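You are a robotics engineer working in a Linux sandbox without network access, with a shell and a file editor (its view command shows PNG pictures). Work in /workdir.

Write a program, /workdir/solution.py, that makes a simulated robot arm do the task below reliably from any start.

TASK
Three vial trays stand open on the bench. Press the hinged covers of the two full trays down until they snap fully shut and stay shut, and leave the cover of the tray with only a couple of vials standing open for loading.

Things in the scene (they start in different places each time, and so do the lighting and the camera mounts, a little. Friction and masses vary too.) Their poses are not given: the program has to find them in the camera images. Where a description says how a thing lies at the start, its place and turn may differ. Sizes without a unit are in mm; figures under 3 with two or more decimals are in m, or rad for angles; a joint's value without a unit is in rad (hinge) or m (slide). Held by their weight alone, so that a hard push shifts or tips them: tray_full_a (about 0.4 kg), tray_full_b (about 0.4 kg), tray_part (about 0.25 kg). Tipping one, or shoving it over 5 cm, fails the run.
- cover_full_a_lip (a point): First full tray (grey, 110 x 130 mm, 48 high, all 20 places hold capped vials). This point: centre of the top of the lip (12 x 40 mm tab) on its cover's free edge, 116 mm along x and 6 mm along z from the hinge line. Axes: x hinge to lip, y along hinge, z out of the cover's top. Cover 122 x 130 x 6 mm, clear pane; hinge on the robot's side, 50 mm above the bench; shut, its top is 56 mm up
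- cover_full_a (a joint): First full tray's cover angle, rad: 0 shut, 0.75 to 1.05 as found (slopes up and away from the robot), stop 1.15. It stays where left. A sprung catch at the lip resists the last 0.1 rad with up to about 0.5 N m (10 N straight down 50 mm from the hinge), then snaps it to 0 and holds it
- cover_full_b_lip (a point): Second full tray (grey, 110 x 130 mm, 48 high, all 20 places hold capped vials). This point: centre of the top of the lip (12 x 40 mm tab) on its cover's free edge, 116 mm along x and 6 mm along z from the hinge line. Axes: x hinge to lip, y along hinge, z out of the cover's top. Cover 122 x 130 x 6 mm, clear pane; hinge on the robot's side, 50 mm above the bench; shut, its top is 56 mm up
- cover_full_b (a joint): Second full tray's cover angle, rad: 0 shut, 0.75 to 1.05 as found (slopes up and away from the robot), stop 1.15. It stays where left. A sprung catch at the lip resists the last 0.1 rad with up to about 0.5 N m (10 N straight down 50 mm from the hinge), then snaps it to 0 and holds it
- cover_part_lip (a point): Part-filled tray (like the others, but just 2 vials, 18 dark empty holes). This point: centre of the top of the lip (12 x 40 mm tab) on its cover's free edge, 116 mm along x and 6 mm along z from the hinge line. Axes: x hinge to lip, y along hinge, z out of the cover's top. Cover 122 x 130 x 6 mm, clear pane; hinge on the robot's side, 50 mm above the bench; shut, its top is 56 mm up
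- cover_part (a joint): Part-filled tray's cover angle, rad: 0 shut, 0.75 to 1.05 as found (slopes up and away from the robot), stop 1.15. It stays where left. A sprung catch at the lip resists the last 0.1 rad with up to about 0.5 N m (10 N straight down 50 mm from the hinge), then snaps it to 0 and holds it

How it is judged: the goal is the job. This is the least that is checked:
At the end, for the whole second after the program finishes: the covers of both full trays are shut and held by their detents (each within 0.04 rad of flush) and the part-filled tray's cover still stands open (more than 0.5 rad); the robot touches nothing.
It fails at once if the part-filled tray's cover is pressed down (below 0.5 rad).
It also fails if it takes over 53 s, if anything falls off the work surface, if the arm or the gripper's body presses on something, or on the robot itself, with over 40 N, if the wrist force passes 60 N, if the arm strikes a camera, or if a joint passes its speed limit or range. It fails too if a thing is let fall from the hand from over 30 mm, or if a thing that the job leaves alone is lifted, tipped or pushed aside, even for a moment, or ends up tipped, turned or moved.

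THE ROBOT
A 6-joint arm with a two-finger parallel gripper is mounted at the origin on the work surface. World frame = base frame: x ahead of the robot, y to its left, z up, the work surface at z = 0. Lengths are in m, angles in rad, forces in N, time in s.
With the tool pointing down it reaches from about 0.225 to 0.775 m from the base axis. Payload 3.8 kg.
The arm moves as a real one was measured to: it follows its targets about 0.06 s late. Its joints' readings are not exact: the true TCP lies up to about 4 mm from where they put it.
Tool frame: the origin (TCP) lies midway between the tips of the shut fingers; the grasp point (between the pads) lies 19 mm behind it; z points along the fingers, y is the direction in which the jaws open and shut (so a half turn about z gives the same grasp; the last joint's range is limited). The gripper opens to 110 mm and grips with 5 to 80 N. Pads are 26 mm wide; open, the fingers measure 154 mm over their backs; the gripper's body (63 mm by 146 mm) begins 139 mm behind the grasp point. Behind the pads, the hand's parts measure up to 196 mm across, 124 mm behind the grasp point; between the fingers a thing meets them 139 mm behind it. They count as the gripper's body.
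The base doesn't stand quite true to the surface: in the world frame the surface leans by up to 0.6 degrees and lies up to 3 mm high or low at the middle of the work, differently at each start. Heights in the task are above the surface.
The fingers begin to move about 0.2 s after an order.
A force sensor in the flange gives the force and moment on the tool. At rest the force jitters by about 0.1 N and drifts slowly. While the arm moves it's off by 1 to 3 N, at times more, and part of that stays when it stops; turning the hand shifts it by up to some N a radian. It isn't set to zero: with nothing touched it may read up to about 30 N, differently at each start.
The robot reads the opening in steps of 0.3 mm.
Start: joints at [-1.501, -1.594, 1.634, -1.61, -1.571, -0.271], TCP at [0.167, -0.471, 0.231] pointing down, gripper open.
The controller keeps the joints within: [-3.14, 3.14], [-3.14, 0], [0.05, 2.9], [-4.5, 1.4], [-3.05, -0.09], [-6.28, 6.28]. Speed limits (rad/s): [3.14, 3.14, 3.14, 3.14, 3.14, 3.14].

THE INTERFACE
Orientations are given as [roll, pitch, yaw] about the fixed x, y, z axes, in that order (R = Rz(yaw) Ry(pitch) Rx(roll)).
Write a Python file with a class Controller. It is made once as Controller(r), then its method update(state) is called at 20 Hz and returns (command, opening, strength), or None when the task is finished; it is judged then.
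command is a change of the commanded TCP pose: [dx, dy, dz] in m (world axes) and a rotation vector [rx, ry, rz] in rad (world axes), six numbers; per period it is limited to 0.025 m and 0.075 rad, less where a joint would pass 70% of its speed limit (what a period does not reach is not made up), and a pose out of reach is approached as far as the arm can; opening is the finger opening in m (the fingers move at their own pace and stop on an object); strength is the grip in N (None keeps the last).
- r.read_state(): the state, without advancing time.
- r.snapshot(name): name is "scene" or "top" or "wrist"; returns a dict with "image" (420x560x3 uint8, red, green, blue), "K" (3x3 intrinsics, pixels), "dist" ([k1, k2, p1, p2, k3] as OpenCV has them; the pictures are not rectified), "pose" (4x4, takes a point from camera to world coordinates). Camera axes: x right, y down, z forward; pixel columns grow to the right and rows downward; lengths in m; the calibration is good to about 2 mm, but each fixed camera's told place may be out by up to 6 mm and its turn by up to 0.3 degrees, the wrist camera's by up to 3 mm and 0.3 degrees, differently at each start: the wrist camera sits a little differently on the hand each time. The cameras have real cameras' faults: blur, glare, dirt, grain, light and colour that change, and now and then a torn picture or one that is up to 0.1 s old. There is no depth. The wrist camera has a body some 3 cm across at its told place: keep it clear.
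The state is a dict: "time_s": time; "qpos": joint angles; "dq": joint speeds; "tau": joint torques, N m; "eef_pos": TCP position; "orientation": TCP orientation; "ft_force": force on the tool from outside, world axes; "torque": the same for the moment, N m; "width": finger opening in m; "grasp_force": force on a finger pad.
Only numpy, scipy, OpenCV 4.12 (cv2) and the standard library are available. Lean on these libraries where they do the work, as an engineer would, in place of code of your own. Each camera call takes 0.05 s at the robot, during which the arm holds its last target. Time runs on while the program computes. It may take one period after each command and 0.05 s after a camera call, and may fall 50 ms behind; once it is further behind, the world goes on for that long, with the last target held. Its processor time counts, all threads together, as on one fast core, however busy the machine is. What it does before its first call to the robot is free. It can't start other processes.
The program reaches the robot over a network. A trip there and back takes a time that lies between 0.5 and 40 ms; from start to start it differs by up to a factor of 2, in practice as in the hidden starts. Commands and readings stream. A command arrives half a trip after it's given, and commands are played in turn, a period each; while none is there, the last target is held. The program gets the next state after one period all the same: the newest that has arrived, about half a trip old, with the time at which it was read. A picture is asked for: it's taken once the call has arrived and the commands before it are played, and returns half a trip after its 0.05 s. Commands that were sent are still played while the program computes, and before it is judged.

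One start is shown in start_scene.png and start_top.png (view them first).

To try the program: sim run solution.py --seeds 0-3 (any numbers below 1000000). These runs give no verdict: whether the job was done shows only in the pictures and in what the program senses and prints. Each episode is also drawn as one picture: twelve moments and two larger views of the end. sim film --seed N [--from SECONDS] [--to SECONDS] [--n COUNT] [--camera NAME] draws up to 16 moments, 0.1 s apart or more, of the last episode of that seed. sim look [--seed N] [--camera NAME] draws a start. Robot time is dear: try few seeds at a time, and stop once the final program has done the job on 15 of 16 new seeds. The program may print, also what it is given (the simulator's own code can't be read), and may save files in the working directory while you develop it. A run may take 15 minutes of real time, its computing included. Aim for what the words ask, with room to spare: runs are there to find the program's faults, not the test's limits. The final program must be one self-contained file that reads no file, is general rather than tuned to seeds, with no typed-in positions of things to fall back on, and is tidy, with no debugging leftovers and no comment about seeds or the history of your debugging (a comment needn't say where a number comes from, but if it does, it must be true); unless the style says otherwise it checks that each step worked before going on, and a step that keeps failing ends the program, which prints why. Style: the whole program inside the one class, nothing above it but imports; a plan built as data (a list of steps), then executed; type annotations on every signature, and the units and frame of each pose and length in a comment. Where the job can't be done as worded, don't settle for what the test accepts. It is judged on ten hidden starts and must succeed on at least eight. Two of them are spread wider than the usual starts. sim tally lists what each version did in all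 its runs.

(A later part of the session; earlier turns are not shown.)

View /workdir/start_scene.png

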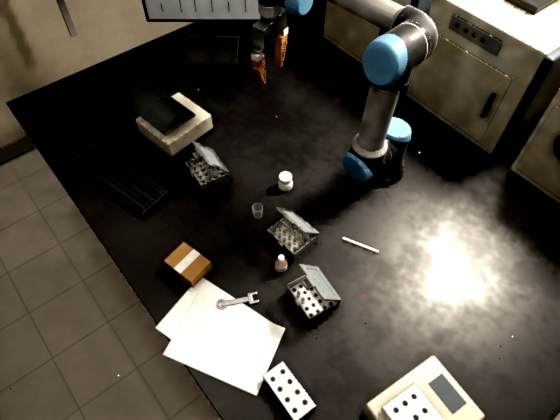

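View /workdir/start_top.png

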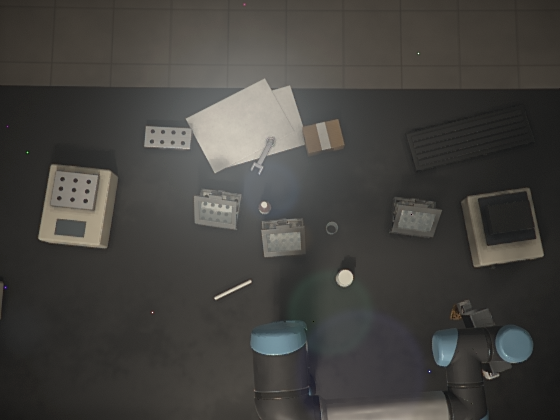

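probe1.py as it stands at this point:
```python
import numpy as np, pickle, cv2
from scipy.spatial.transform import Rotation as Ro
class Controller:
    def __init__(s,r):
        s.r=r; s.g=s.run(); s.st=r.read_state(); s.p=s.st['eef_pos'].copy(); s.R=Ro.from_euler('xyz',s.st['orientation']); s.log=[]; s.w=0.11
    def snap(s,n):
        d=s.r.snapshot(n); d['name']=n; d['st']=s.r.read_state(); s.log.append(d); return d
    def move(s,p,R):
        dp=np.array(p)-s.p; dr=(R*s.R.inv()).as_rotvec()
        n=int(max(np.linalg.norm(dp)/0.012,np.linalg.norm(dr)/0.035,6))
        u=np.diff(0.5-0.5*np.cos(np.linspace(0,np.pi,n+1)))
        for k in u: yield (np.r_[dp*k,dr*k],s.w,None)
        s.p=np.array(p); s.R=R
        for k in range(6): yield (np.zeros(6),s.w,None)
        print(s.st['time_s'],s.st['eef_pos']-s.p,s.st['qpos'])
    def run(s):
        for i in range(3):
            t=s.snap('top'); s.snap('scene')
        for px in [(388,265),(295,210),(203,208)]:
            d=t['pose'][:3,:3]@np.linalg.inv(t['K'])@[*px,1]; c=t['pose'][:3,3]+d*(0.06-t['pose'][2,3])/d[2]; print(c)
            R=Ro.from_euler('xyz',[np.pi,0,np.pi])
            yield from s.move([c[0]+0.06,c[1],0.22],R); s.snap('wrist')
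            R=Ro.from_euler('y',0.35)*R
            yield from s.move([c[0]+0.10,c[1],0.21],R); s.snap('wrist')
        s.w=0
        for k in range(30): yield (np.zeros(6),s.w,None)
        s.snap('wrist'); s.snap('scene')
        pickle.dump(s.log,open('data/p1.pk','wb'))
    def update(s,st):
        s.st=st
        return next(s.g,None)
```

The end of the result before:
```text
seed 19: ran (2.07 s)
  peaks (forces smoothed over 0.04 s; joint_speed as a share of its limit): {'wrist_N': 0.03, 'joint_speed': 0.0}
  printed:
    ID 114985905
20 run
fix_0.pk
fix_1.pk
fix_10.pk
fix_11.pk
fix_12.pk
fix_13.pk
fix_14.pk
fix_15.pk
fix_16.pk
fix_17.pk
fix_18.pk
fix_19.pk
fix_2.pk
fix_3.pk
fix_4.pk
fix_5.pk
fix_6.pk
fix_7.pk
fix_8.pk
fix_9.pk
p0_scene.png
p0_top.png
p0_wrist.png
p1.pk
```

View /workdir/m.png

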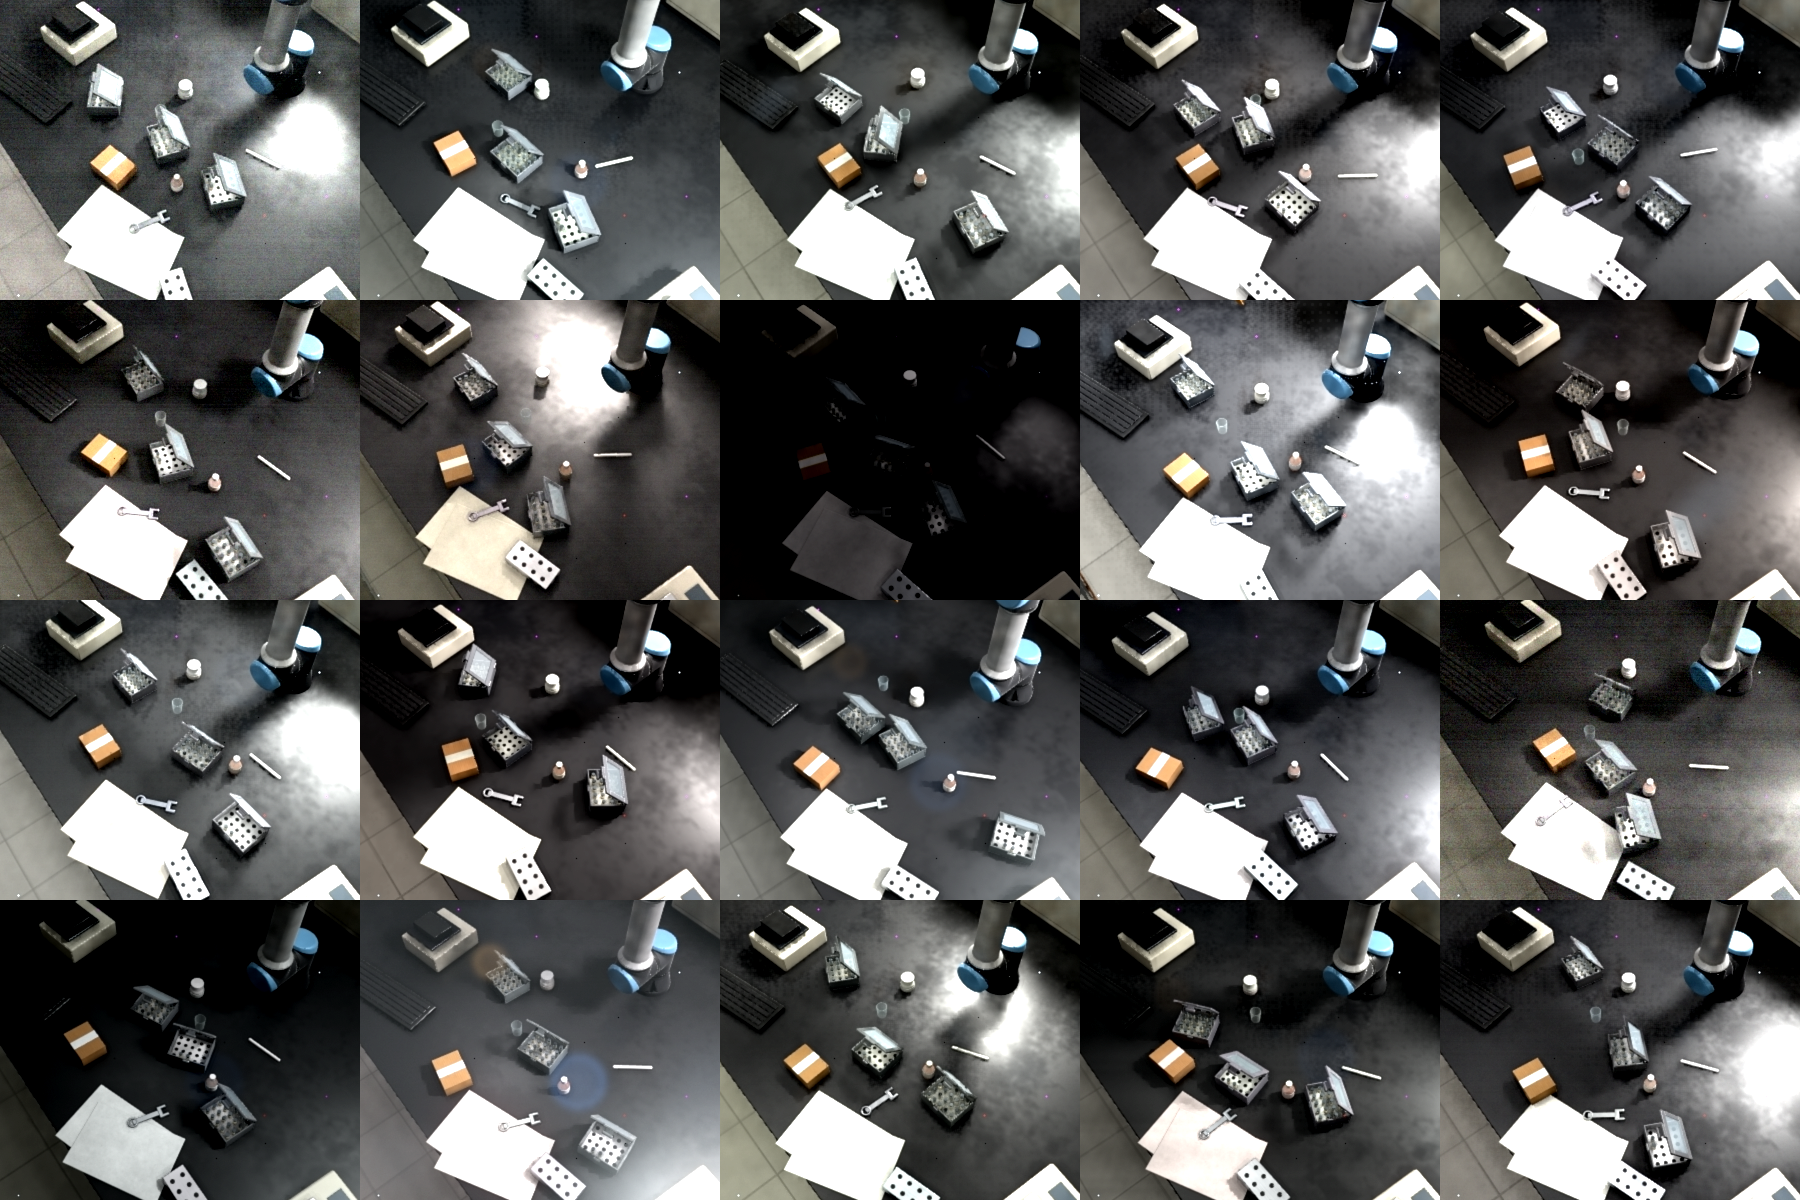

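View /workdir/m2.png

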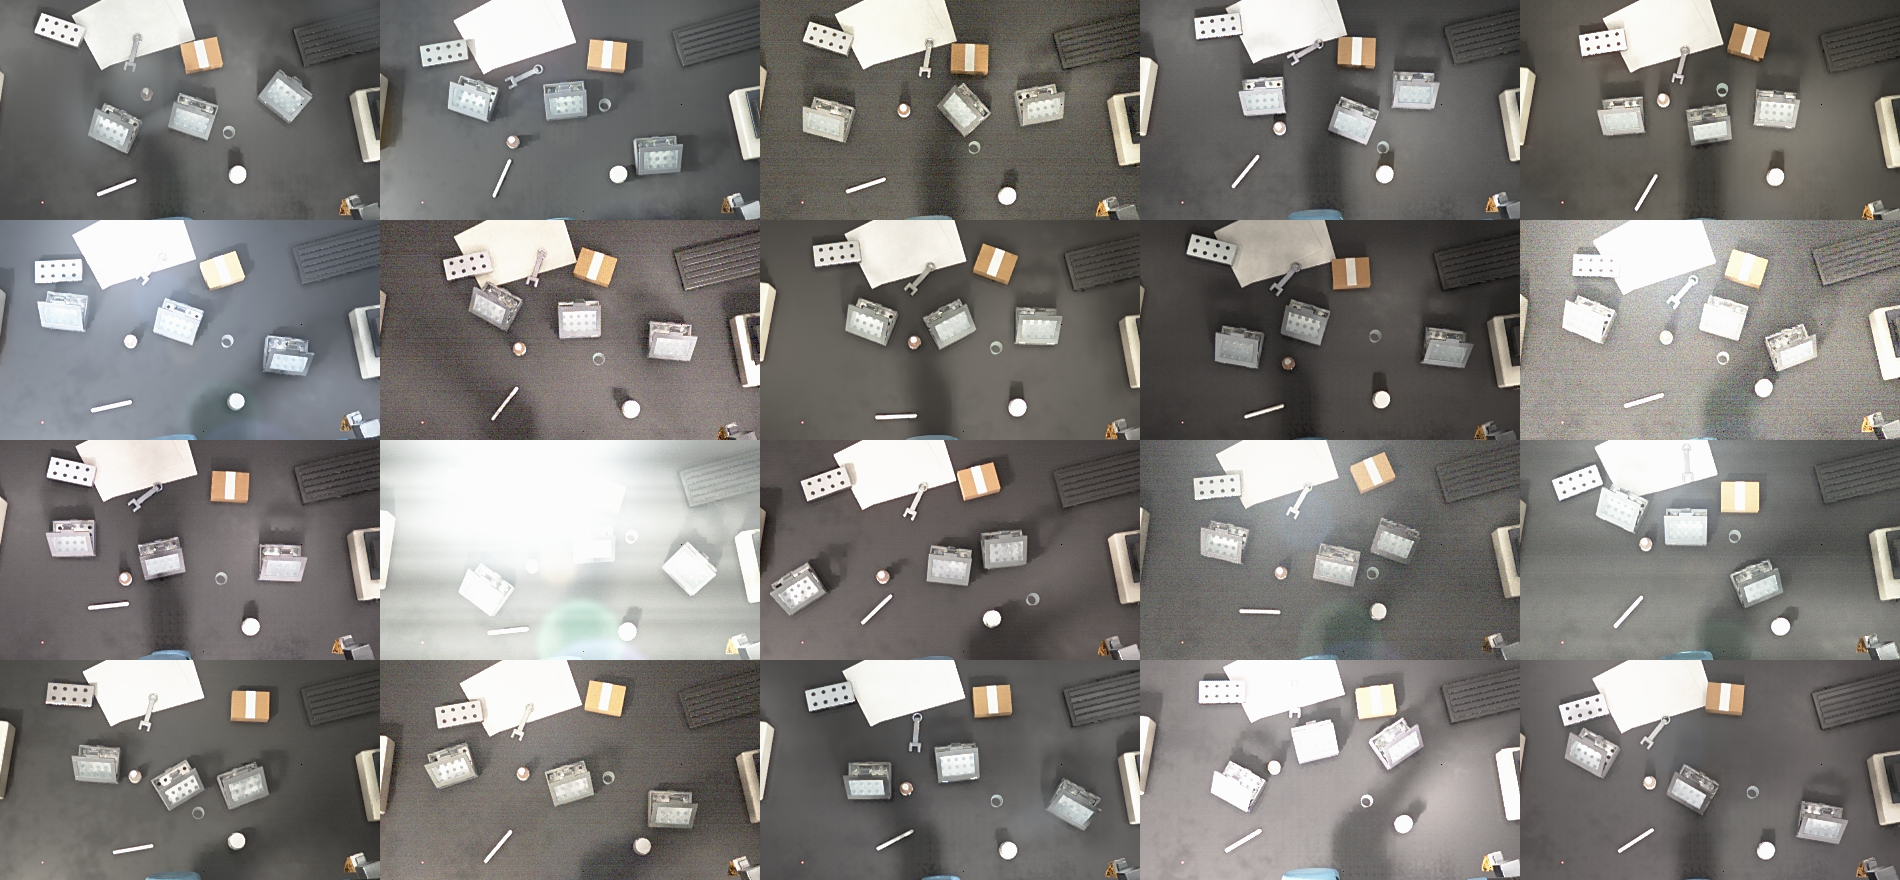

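```bash
cd /workdir; cat > vis.py <<'E'
import numpy as np, cv2
from scipy import ndimage, optimize
class V:
    L,W,H,HZ,T=0.110,0.065,0.048,0.050,0.006
    def __init__(s):
        s.model=s.edge_model(0.012)
    def edge_model(s,step):
        L,W,H,T=s.L,s.W,s.H,s.T
        px0,px1,py=0.014,0.096,0.051
        none=(0,0,0)
        lines=[([(0,-W,H),(L,-W,H),(L,W,H),(0,W,H)],0,none),
               ([(0,-W,0),(L,-W,0)],0,(0,-1,0)),([(0,W,0),(L,W,0)],0,(0,1,0)),([(L,-W,0),(L,W,0)],0,(1,0,0)),
               ([(L,.02,T),(L,W,T),(0,W,T),(0,-W,T),(L,-W,T),(L,-.02,T)],1,none),
               ([(.122,-.02,T),(.122,.02,T)],1,none),
               ([(px0,-py,T),(px1,-py,T),(px1,py,T),(px0,py,T),(px0,-py,T)],1,none)]
        rows=[]
        for pts,cov,face in lines:
            pts=np.array(pts,float)
            for a,b in zip(pts,pts[1:]):
                l=np.linalg.norm(b-a); n=max(1,round(l/step))
                rows+=[[*(a+(b-a)*(i+.5)/n),*((b-a)/l),*face,cov] for i in range(n)]
        return np.array(rows,np.float32)
    def view(s,shots,sigma=0.8):
        d=shots[0]
        g=np.median([cv2.cvtColor(x['image'],cv2.COLOR_RGB2GRAY) for x in shots],0).astype(np.float32)
        g=cv2.undistort(g,d['K'],d['dist'])
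        P=d['K']@np.linalg.inv(d['pose'])[:3]
        return dict(grey=g,P=P,eye=d['pose'][:3,3],field=s.field(g,sigma))
    def field(s,g,sigma):
        g=cv2.GaussianBlur(np.sqrt(g+4),(0,0),sigma)
        gx,gy=cv2.Scharr(g,-1,1,0),cv2.Scharr(g,-1,0,1)
        e=gx*gx+gy*gy
        den=e+cv2.GaussianBlur(e,(0,0),3*sigma)+4*np.median(e[::3,::3])+0.5
        return np.dstack([(gx*gx-gy*gy)/den,2*gx*gy/den])
    def place(s,poses,v):
        poses=np.atleast_2d(poses).astype(np.float32); m=s.model; cov=m[:,9]>0
        x,y,yaw,ang=poses.T[:4,:,None]
        z0=poses[:,4:5] if poses.shape[1]>4 else 0*x
        ca,sa=np.cos(ang),np.sin(ang); c=np.where(cov,ca,1); n=np.where(cov,sa,0)
        p=np.stack([c*m[:,0]-n*m[:,2],m[:,1]+0*c,n*m[:,0]+c*m[:,2]+np.float32(s.HZ)*cov],1)
        t=np.stack([c*m[:,3]-n*m[:,5],m[:,4]+0*c,n*m[:,3]+c*m[:,5]],1)
        F=np.tile(np.eye(4,dtype=np.float32),(len(poses),1,1))
        F[:,0,0]=F[:,1,1]=np.cos(yaw[:,0]);F[:,1,0]=np.sin(yaw[:,0]);F[:,0,1]=-F[:,1,0];F[:,:2,3]=poses[:,:2];F[:,2,3]=z0[:,0]
        eye=F[:,:3,:3].transpose(0,2,1)@(v['eye'].astype(np.float32)-F[:,:3,3])[...,None]
        ray=eye-p
        k=(sa*p[:,0]-ca*(p[:,2]-s.HZ))/(ca*ray[:,2]-sa*ray[:,0]+1e-9)
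        hit=p+k[:,None]*ray; al=ca*hit[:,0]+sa*(hit[:,2]-s.HZ)
        hid=(k>0)&(al>0)&(al<s.L)&(abs(hit[:,1])<s.W+.002)
        vis=cov|(~hid&((ray*m[:,6:9].T).sum(1)>=0))
        Q=v['P'].astype(np.float32)@F
        a=Q[...,:3]@p+Q[...,3:]; b=Q[...,:3]@t
        uv=a[:,:2]/a[:,2:]; d=b[:,:2]-uv*b[:,2:]
        return uv,d,vis
    def score(s,poses,v):
        uv,d,vis=s.place(poses,v)
        f=cv2.remap(v['field'],uv[:,0],uv[:,1],cv2.INTER_LINEAR)
        du,dv=d[:,0],d[:,1]
        r=(f[...,0]*(dv*dv-du*du)-2*f[...,1]*du*dv)/(du*du+dv*dv+1e-9)
        return (r*vis).sum(1)/vis.sum(1)
    def fit(s,p0,span,views,it=25,pop=15):
        lo,hi=np.array(p0)-span,np.array(p0)+span
        r=optimize.differential_evolution(lambda q:-sum(s.score(q.T,v) for v in views)/len(views),list(zip(lo,hi)),x0=p0,vectorized=True,updating='deferred',maxiter=it,popsize=pop,polish=False,rng=0,tol=0.002)
        return r.x,-r.fun
    def search(s,views,n=8):
        cell=0.004; x0,y0=0.2,-0.65; nx,ny=160,325
        yaws=np.arange(-1.3,1.31,0.08)
        fld=0
        for v in views:
            Hm=v['P']@np.array([[cell,0,x0],[0,cell,y0],[0,0,s.H],[0,0,1]])
            g=cv2.warpPerspective(v['grey'],Hm,(nx,ny),flags=cv2.INTER_LINEAR|cv2.WARP_INVERSE_MAP,borderMode=cv2.BORDER_REPLICATE)
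            fld=fld+s.field(g,0.8)
        vol=[]
        cor=np.array([(-1,-1),(1,-1),(1,1),(-1,1)])*[s.L/2,s.W]/cell
        for yaw in yaws:
            R=np.array([[np.cos(yaw),-np.sin(yaw)],[np.sin(yaw),np.cos(yaw)]]); q=np.round((cor@R.T+24)*16).astype(int)
            k=np.zeros((2,49,49),np.uint8)
            for i in range(4): cv2.line(k[i%2],q[i],q[(i+1)%4],255,1,cv2.LINE_AA,4)
            k=(k[1].astype(np.float32)-k[0])/k.sum()
            vol.append(cv2.filter2D((fld@np.float32([np.cos(2*yaw),np.sin(2*yaw)])),-1,k))
        vol=np.array(vol)
        idx=np.argwhere(vol==ndimage.maximum_filter(vol,(1,3,3)))
        idx=idx[np.argsort(-vol[tuple(idx.T)])[:1500]]
        yaw=yaws[idx[:,0]]
        base=np.c_[x0+cell*idx[:,2]-s.L/2*np.cos(yaw),y0+cell*idx[:,1]-s.L/2*np.sin(yaw),yaw]
        poses=np.vstack([np.c_[base,np.full(len(base),a)] for a in (.77,.86,.95,1.04)])
        sc=sum(s.score(poses,v) for v in views)
        out=[]
        for i in range(n):
            p=poses[np.argmax(sc)].copy(); p[3]=0.9
            p,q=s.fit(p,[.012,.012,.15,.2],views,it=15,pop=12); out.append((q,p))
            sc[np.linalg.norm(s.centre(poses)-s.centre(p),axis=-1)<0.05]=-9
        out.sort(key=lambda t:-t[0]); keep=[]
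        for q,p in out:
            if all(np.linalg.norm(s.centre(p)-s.centre(k))>0.11 for _,k in keep): keep.append((q,p))
        return keep
    def centre(s,p): return p[...,:2]+s.L/2*np.stack([np.cos(p[...,2]),np.sin(p[...,2])],-1)
def draw(s,v,poses,z=3,img=None):
    im=cv2.cvtColor(cv2.resize(np.clip(v['grey'],0,255).astype('u1'),None,fx=z,fy=z,interpolation=cv2.INTER_CUBIC),cv2.COLOR_GRAY2BGR)
    for i,p in enumerate(poses):
        uv,d,vis=s.place(p,v)
        for (a,b),ok in zip(uv[0].T,vis[0]):
            if ok: cv2.circle(im,(int((a+.5)*z),int((b+.5)*z)),1 if z<3 else 2,(0,255,0) if i<3 else (0,0,255),-1)
    return im
E
cat > t1.py <<'E'
from vis import *
import pickle,time
np.set_printoptions(precision=3,suppress=True,linewidth=200); cv2.setNumThreads(1)
s=V(); ims=[]
for k in range(20):
    L=pickle.load(open(f'data/fix_{k}.pk','rb')); t=time.process_time()
    vs=[s.view(L[n]) for n in ('top','scene')]; r=s.search(vs)
    print(k,round(time.process_time()-t,2),np.array([q for q,p in r]),[np.array([s.score(p,v)[0] for v in vs]) for q,p in r[:4]])
    ims.append(draw(s,vs[k==11],[p for q,p in r[:4]],2)[220:620,220:940])
    if k==1: pickle.dump(r,open('r1.pk','wb'))
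cv2.imwrite('m.png',np.vstack([np.hstack(ims[i:i+4]) for i in range(0,20,4)]))
r=pickle.load(open('r1.pk','rb'));L=pickle.load(open('data/p1.pk','rb')); ims=[]
for i,(q,p) in enumerate(sorted(r[:3],key=lambda t:t[1][1])):
    vs=[s.view([d],1.2) for d in L[6+2*i:8+2*i]]
    p2,q=s.fit(np.r_[p,0],[.015,.015,.15,.2,.01],vs,60,30); print(p,p2,q)
    ims+=[draw(s,v,[p2])[330:930,480:1110] for v in vs]
cv2.imwrite('m2.png',np.vstack([np.hstack(ims[0::2]),np.hstack(ims[1::2])]))
E
OMP_NUM_THREADS=1 python3 t1.py
```

View /workdir/m.png

View /workdir/m2.png

```text
0 0.66 [0.31  0.307 0.276 0.242 0.225 0.213 0.207 0.196] [array([0.458, 0.162]), array([0.345, 0.268]), array([0.45 , 0.102]), array([0.081, 0.403])]
1 0.62 [0.369 0.35  0.264 0.262 0.26  0.228 0.22 ] [array([0.377, 0.361]), array([0.347, 0.354]), array([0.17 , 0.358]), array([0.23 , 0.293])]
2 0.58 [0.372 0.349 0.334 0.266 0.205 0.201 0.198] [array([0.422, 0.321]), array([0.473, 0.225]), array([0.397, 0.271]), array([0.133, 0.399])]
3 0.57 [0.41  0.39  0.368 0.31  0.242 0.217 0.177] [array([0.493, 0.327]), array([0.448, 0.332]), array([0.365, 0.37 ]), array([0.22, 0.4 ])]
4 0.56 [0.445 0.444 0.437 0.267 0.251 0.25  0.222 0.181] [array([0.463, 0.426]), array([0.516, 0.373]), array([0.448, 0.426]), array([0.173, 0.362])]
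5 0.54 [0.433 0.413 0.394 0.282 0.262 0.223 0.212] [array([0.451, 0.415]), array([0.391, 0.435]), array([0.452, 0.337]), array([0.173, 0.39 ])]
6 0.65 [0.357 0.35  0.338 0.307 0.29  0.217 0.203] [array([0.389, 0.326]), array([0.465, 0.235]), array([0.383, 0.293]), array([0.204, 0.41 ])]
7 0.6 [0.355 0.336 0.324 0.27  0.204 0.18  0.15 ] [array([0.428, 0.281]), array([0.41 , 0.262]), array([0.408, 0.241]), array([0.093, 0.447])]
8 0.63 [0.415 0.4   0.391 0.27  0.243 0.235 0.209 0.194] [array([0.484, 0.346]), array([0.395, 0.406]), array([0.434, 0.347]), array([0.192, 0.347])]
9 0.58 [0.344 0.319 0.275 0.224 0.21  0.196 0.18 ] [array([0.401, 0.287]), array([0.236, 0.403]), array([0.33 , 0.219]), array([0.072, 0.377])]
10 0.62 [0.484 0.44  0.379 0.281 0.242 0.217 0.206 0.197] [array([0.515, 0.454]), array([0.42, 0.46]), array([0.452, 0.305]), array([0.195, 0.367])]
11 0.58 [0.314 0.296 0.267 0.253 0.234 0.176] [array([0.326, 0.301]), array([0.274, 0.318]), array([0.174, 0.359]), array([0.134, 0.371])]
12 0.65 [0.433 0.43  0.422 0.257 0.246 0.227 0.2   0.177] [array([0.387, 0.478]), array([0.498, 0.362]), array([0.479, 0.366]), array([0.217, 0.297])]
13 0.6 [0.388 0.381 0.296 0.269 0.238 0.225 0.218] [array([0.403, 0.374]), array([0.485, 0.278]), array([0.312, 0.28 ]), array([0.134, 0.403])]
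14 0.6 [0.426 0.37  0.297 0.276 0.228 0.204 0.193 0.193] [array([0.456, 0.396]), array([0.382, 0.359]), array([0.296, 0.299]), array([0.187, 0.364])]
15 0.6 [0.495 0.431 0.424 0.273 0.225 0.22  0.189] [array([0.502, 0.488]), array([0.443, 0.42 ]), array([0.412, 0.436]), array([0.17 , 0.375])]
16 0.56 [0.386 0.378 0.293 0.262 0.22  0.213 0.206 0.184] [array([0.471, 0.301]), array([0.382, 0.374]), array([0.2  , 0.386]), array([0.112, 0.412])]
17 0.45 [0.356 0.341 0.28  0.277 0.264 0.237 0.228] [array([0.547, 0.165]), array([0.541, 0.141]), array([0.138, 0.423]), array([0.242, 0.311])]
18 0.42 [0.427 0.391 0.387 0.258 0.249 0.179 0.162] [array([0.467, 0.387]), array([0.357, 0.425]), array([0.318, 0.455]), array([0.173, 0.343])]
19 0.42 [0.407 0.382 0.331 0.284 0.235 0.215 0.163] [array([0.489, 0.326]), array([0.458, 0.306]), array([0.291, 0.37 ]), array([0.3  , 0.269])]
[ 0.382 -0.614  0.138  0.996] [ 0.397 -0.619  0.154  1.17  -0.01 ] 0.03968243839360085
[ 0.344 -0.29   0.113  0.988] [ 0.359 -0.283  0.01   1.156  0.004] 0.061901605429769566
[ 0.526 -0.006  0.127  1.098] [ 0.525 -0.018  0.093  1.065 -0.003] 0.1491568589410862
```

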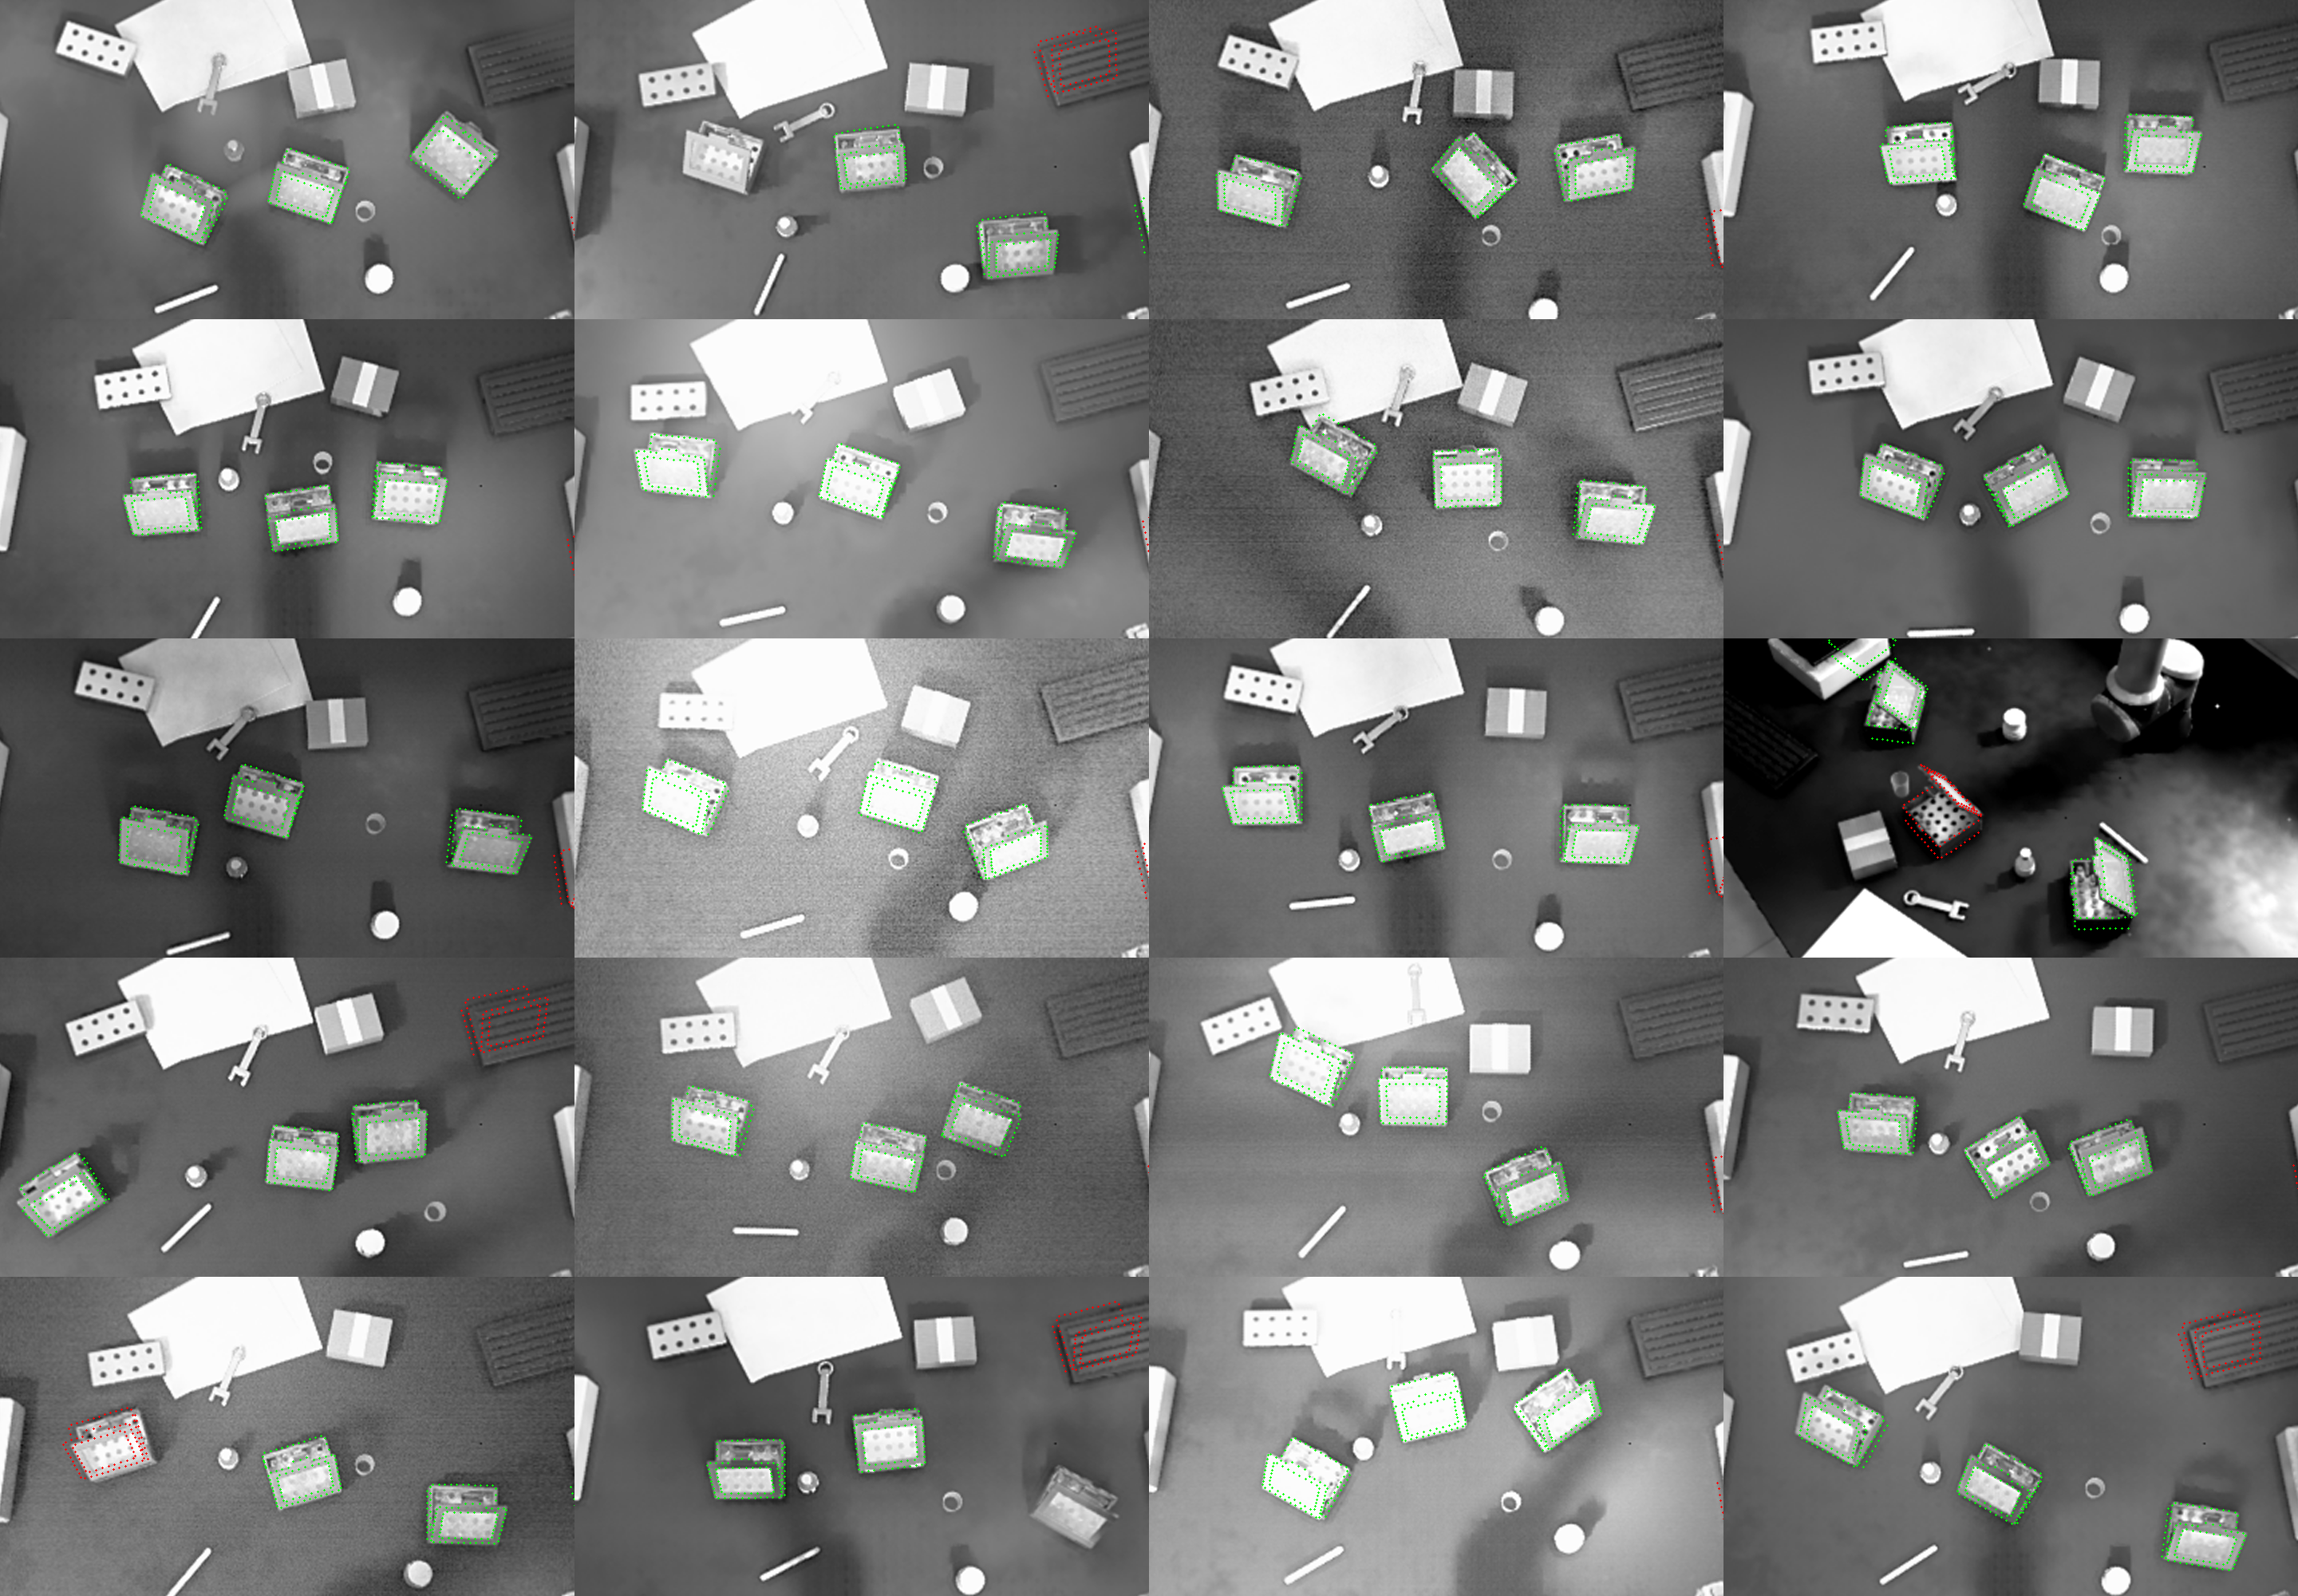

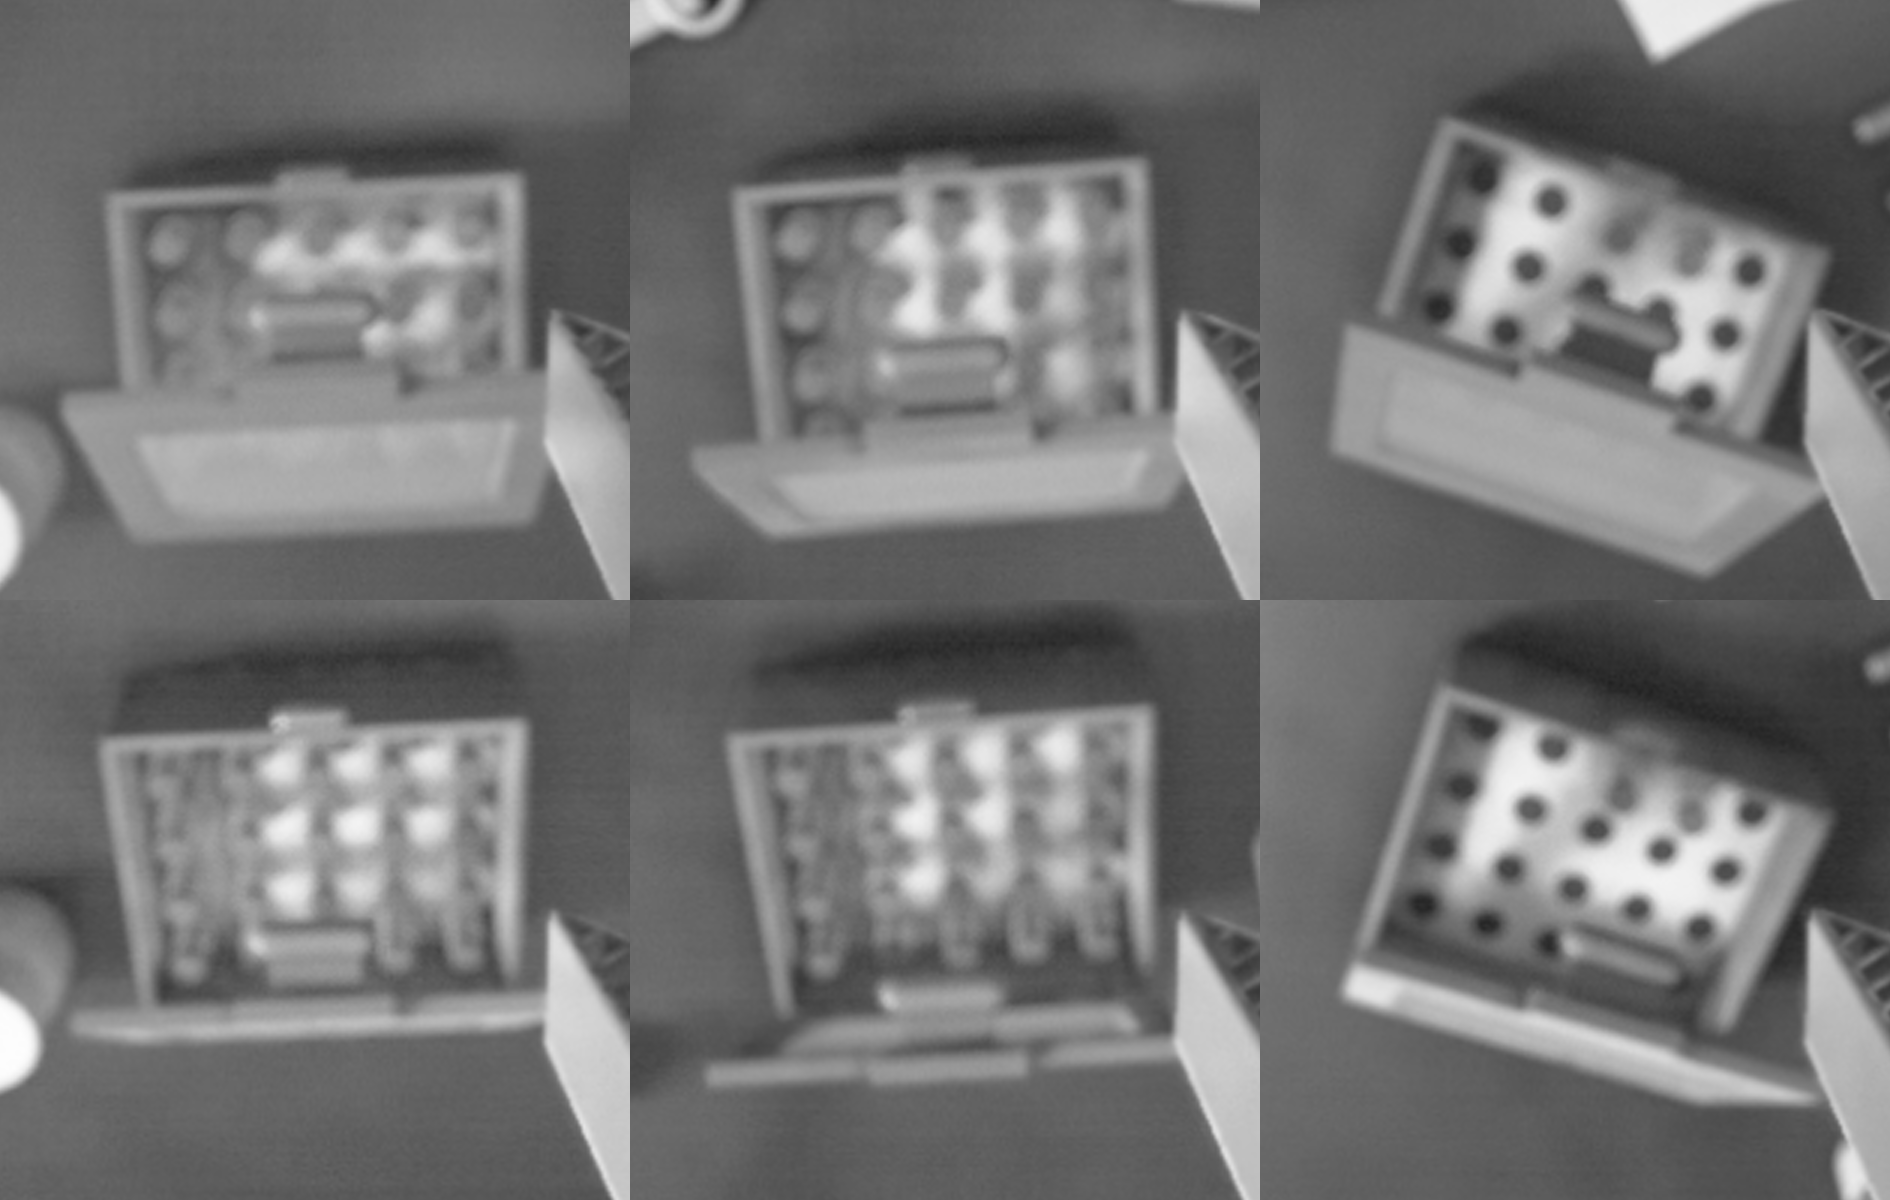

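```bash
cd /workdir; cat > t2.py <<'E'
from vis import *
import pickle,time
np.set_printoptions(precision=4,suppress=True,linewidth=200); cv2.setNumThreads(1)
s=V(); s.model=s.edge_model(0.006); L=pickle.load(open('data/p1.pk','rb')); ims=[]; rect=[]
for i,p in enumerate([[.344,-.29,.11,.95],[.526,-.006,.1,.95],[.53,.30,-.3,.95]]):
    vs=[s.view([d],1.2) for d in L[6+2*i:8+2*i]]
    p2,q=s.fit(np.r_[p,0],[.025,.025,.15,.2,.01],vs,100,30); print(p,p2,q)
    for v in vs: print('   ',s.fit(p2,[.015,.015,.1,.2,.01],[v],100,30))
    ims+=[draw(s,v,[p2])[330:930,480:1110] for v in vs]
    if i==2:
      for z in (0.01,0.02,0.03,0.04):
        c,n=np.cos(p2[2]),np.sin(p2[2]); k=0.0004
        r=[cv2.warpPerspective(v['grey'],v['P']@np.array([[c*k,-n*k,p2[0]+n*.08],[n*k,c*k,p2[1]-c*.08],[0,0,z+p2[4]],[0,0,1]]),(300,400),flags=cv2.INTER_LINEAR|cv2.WARP_INVERSE_MAP) for v in vs]
        rect.append(np.dstack([r[0],r[1],r[1]]))
cv2.imwrite('m2.png',np.vstack([np.hstack(ims[0::2]),np.hstack(ims[1::2])]))
cv2.imwrite('m.png',np.hstack(rect).astype('u1'))
E
OMP_NUM_THREADS=1 python3 t2.py
```

View /workdir/m2.png

View /workdir/m.png

```text
[0.344, -0.29, 0.11, 0.95] [ 0.3442 -0.2998  0.0477  0.8476  0.0054] 0.4538016177984513
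    (array([ 0.3419, -0.3   ,  0.0471,  0.8328,  0.002 ]), np.float64(0.40919188715985433))
    (array([ 0.3434, -0.2983,  0.0424,  0.854 ,  0.0043]), np.float64(0.5366536298674853))
[0.526, -0.006, 0.1, 0.95] [ 0.5262 -0.0149  0.0772  0.9679  0.004 ] 0.3784243093118881
    (array([ 0.5256, -0.0148,  0.0771,  1.1349,  0.0013]), np.float64(0.47131422923819366))
    (array([ 0.5112, -0.0104, -0.001 ,  0.8401,  0.0021]), np.float64(0.3898160789044983))
[0.53, 0.3, -0.3, 0.95] [ 0.5405  0.3006 -0.3499  0.8659  0.0002] 0.4751159375157823
    (array([ 0.54  ,  0.3   , -0.3427,  0.8648, -0.    ]), np.float64(0.466531050832648))
    (array([ 0.5407,  0.3004, -0.3424,  0.9475,  0.0002]), np.float64(0.540984094390236))
```

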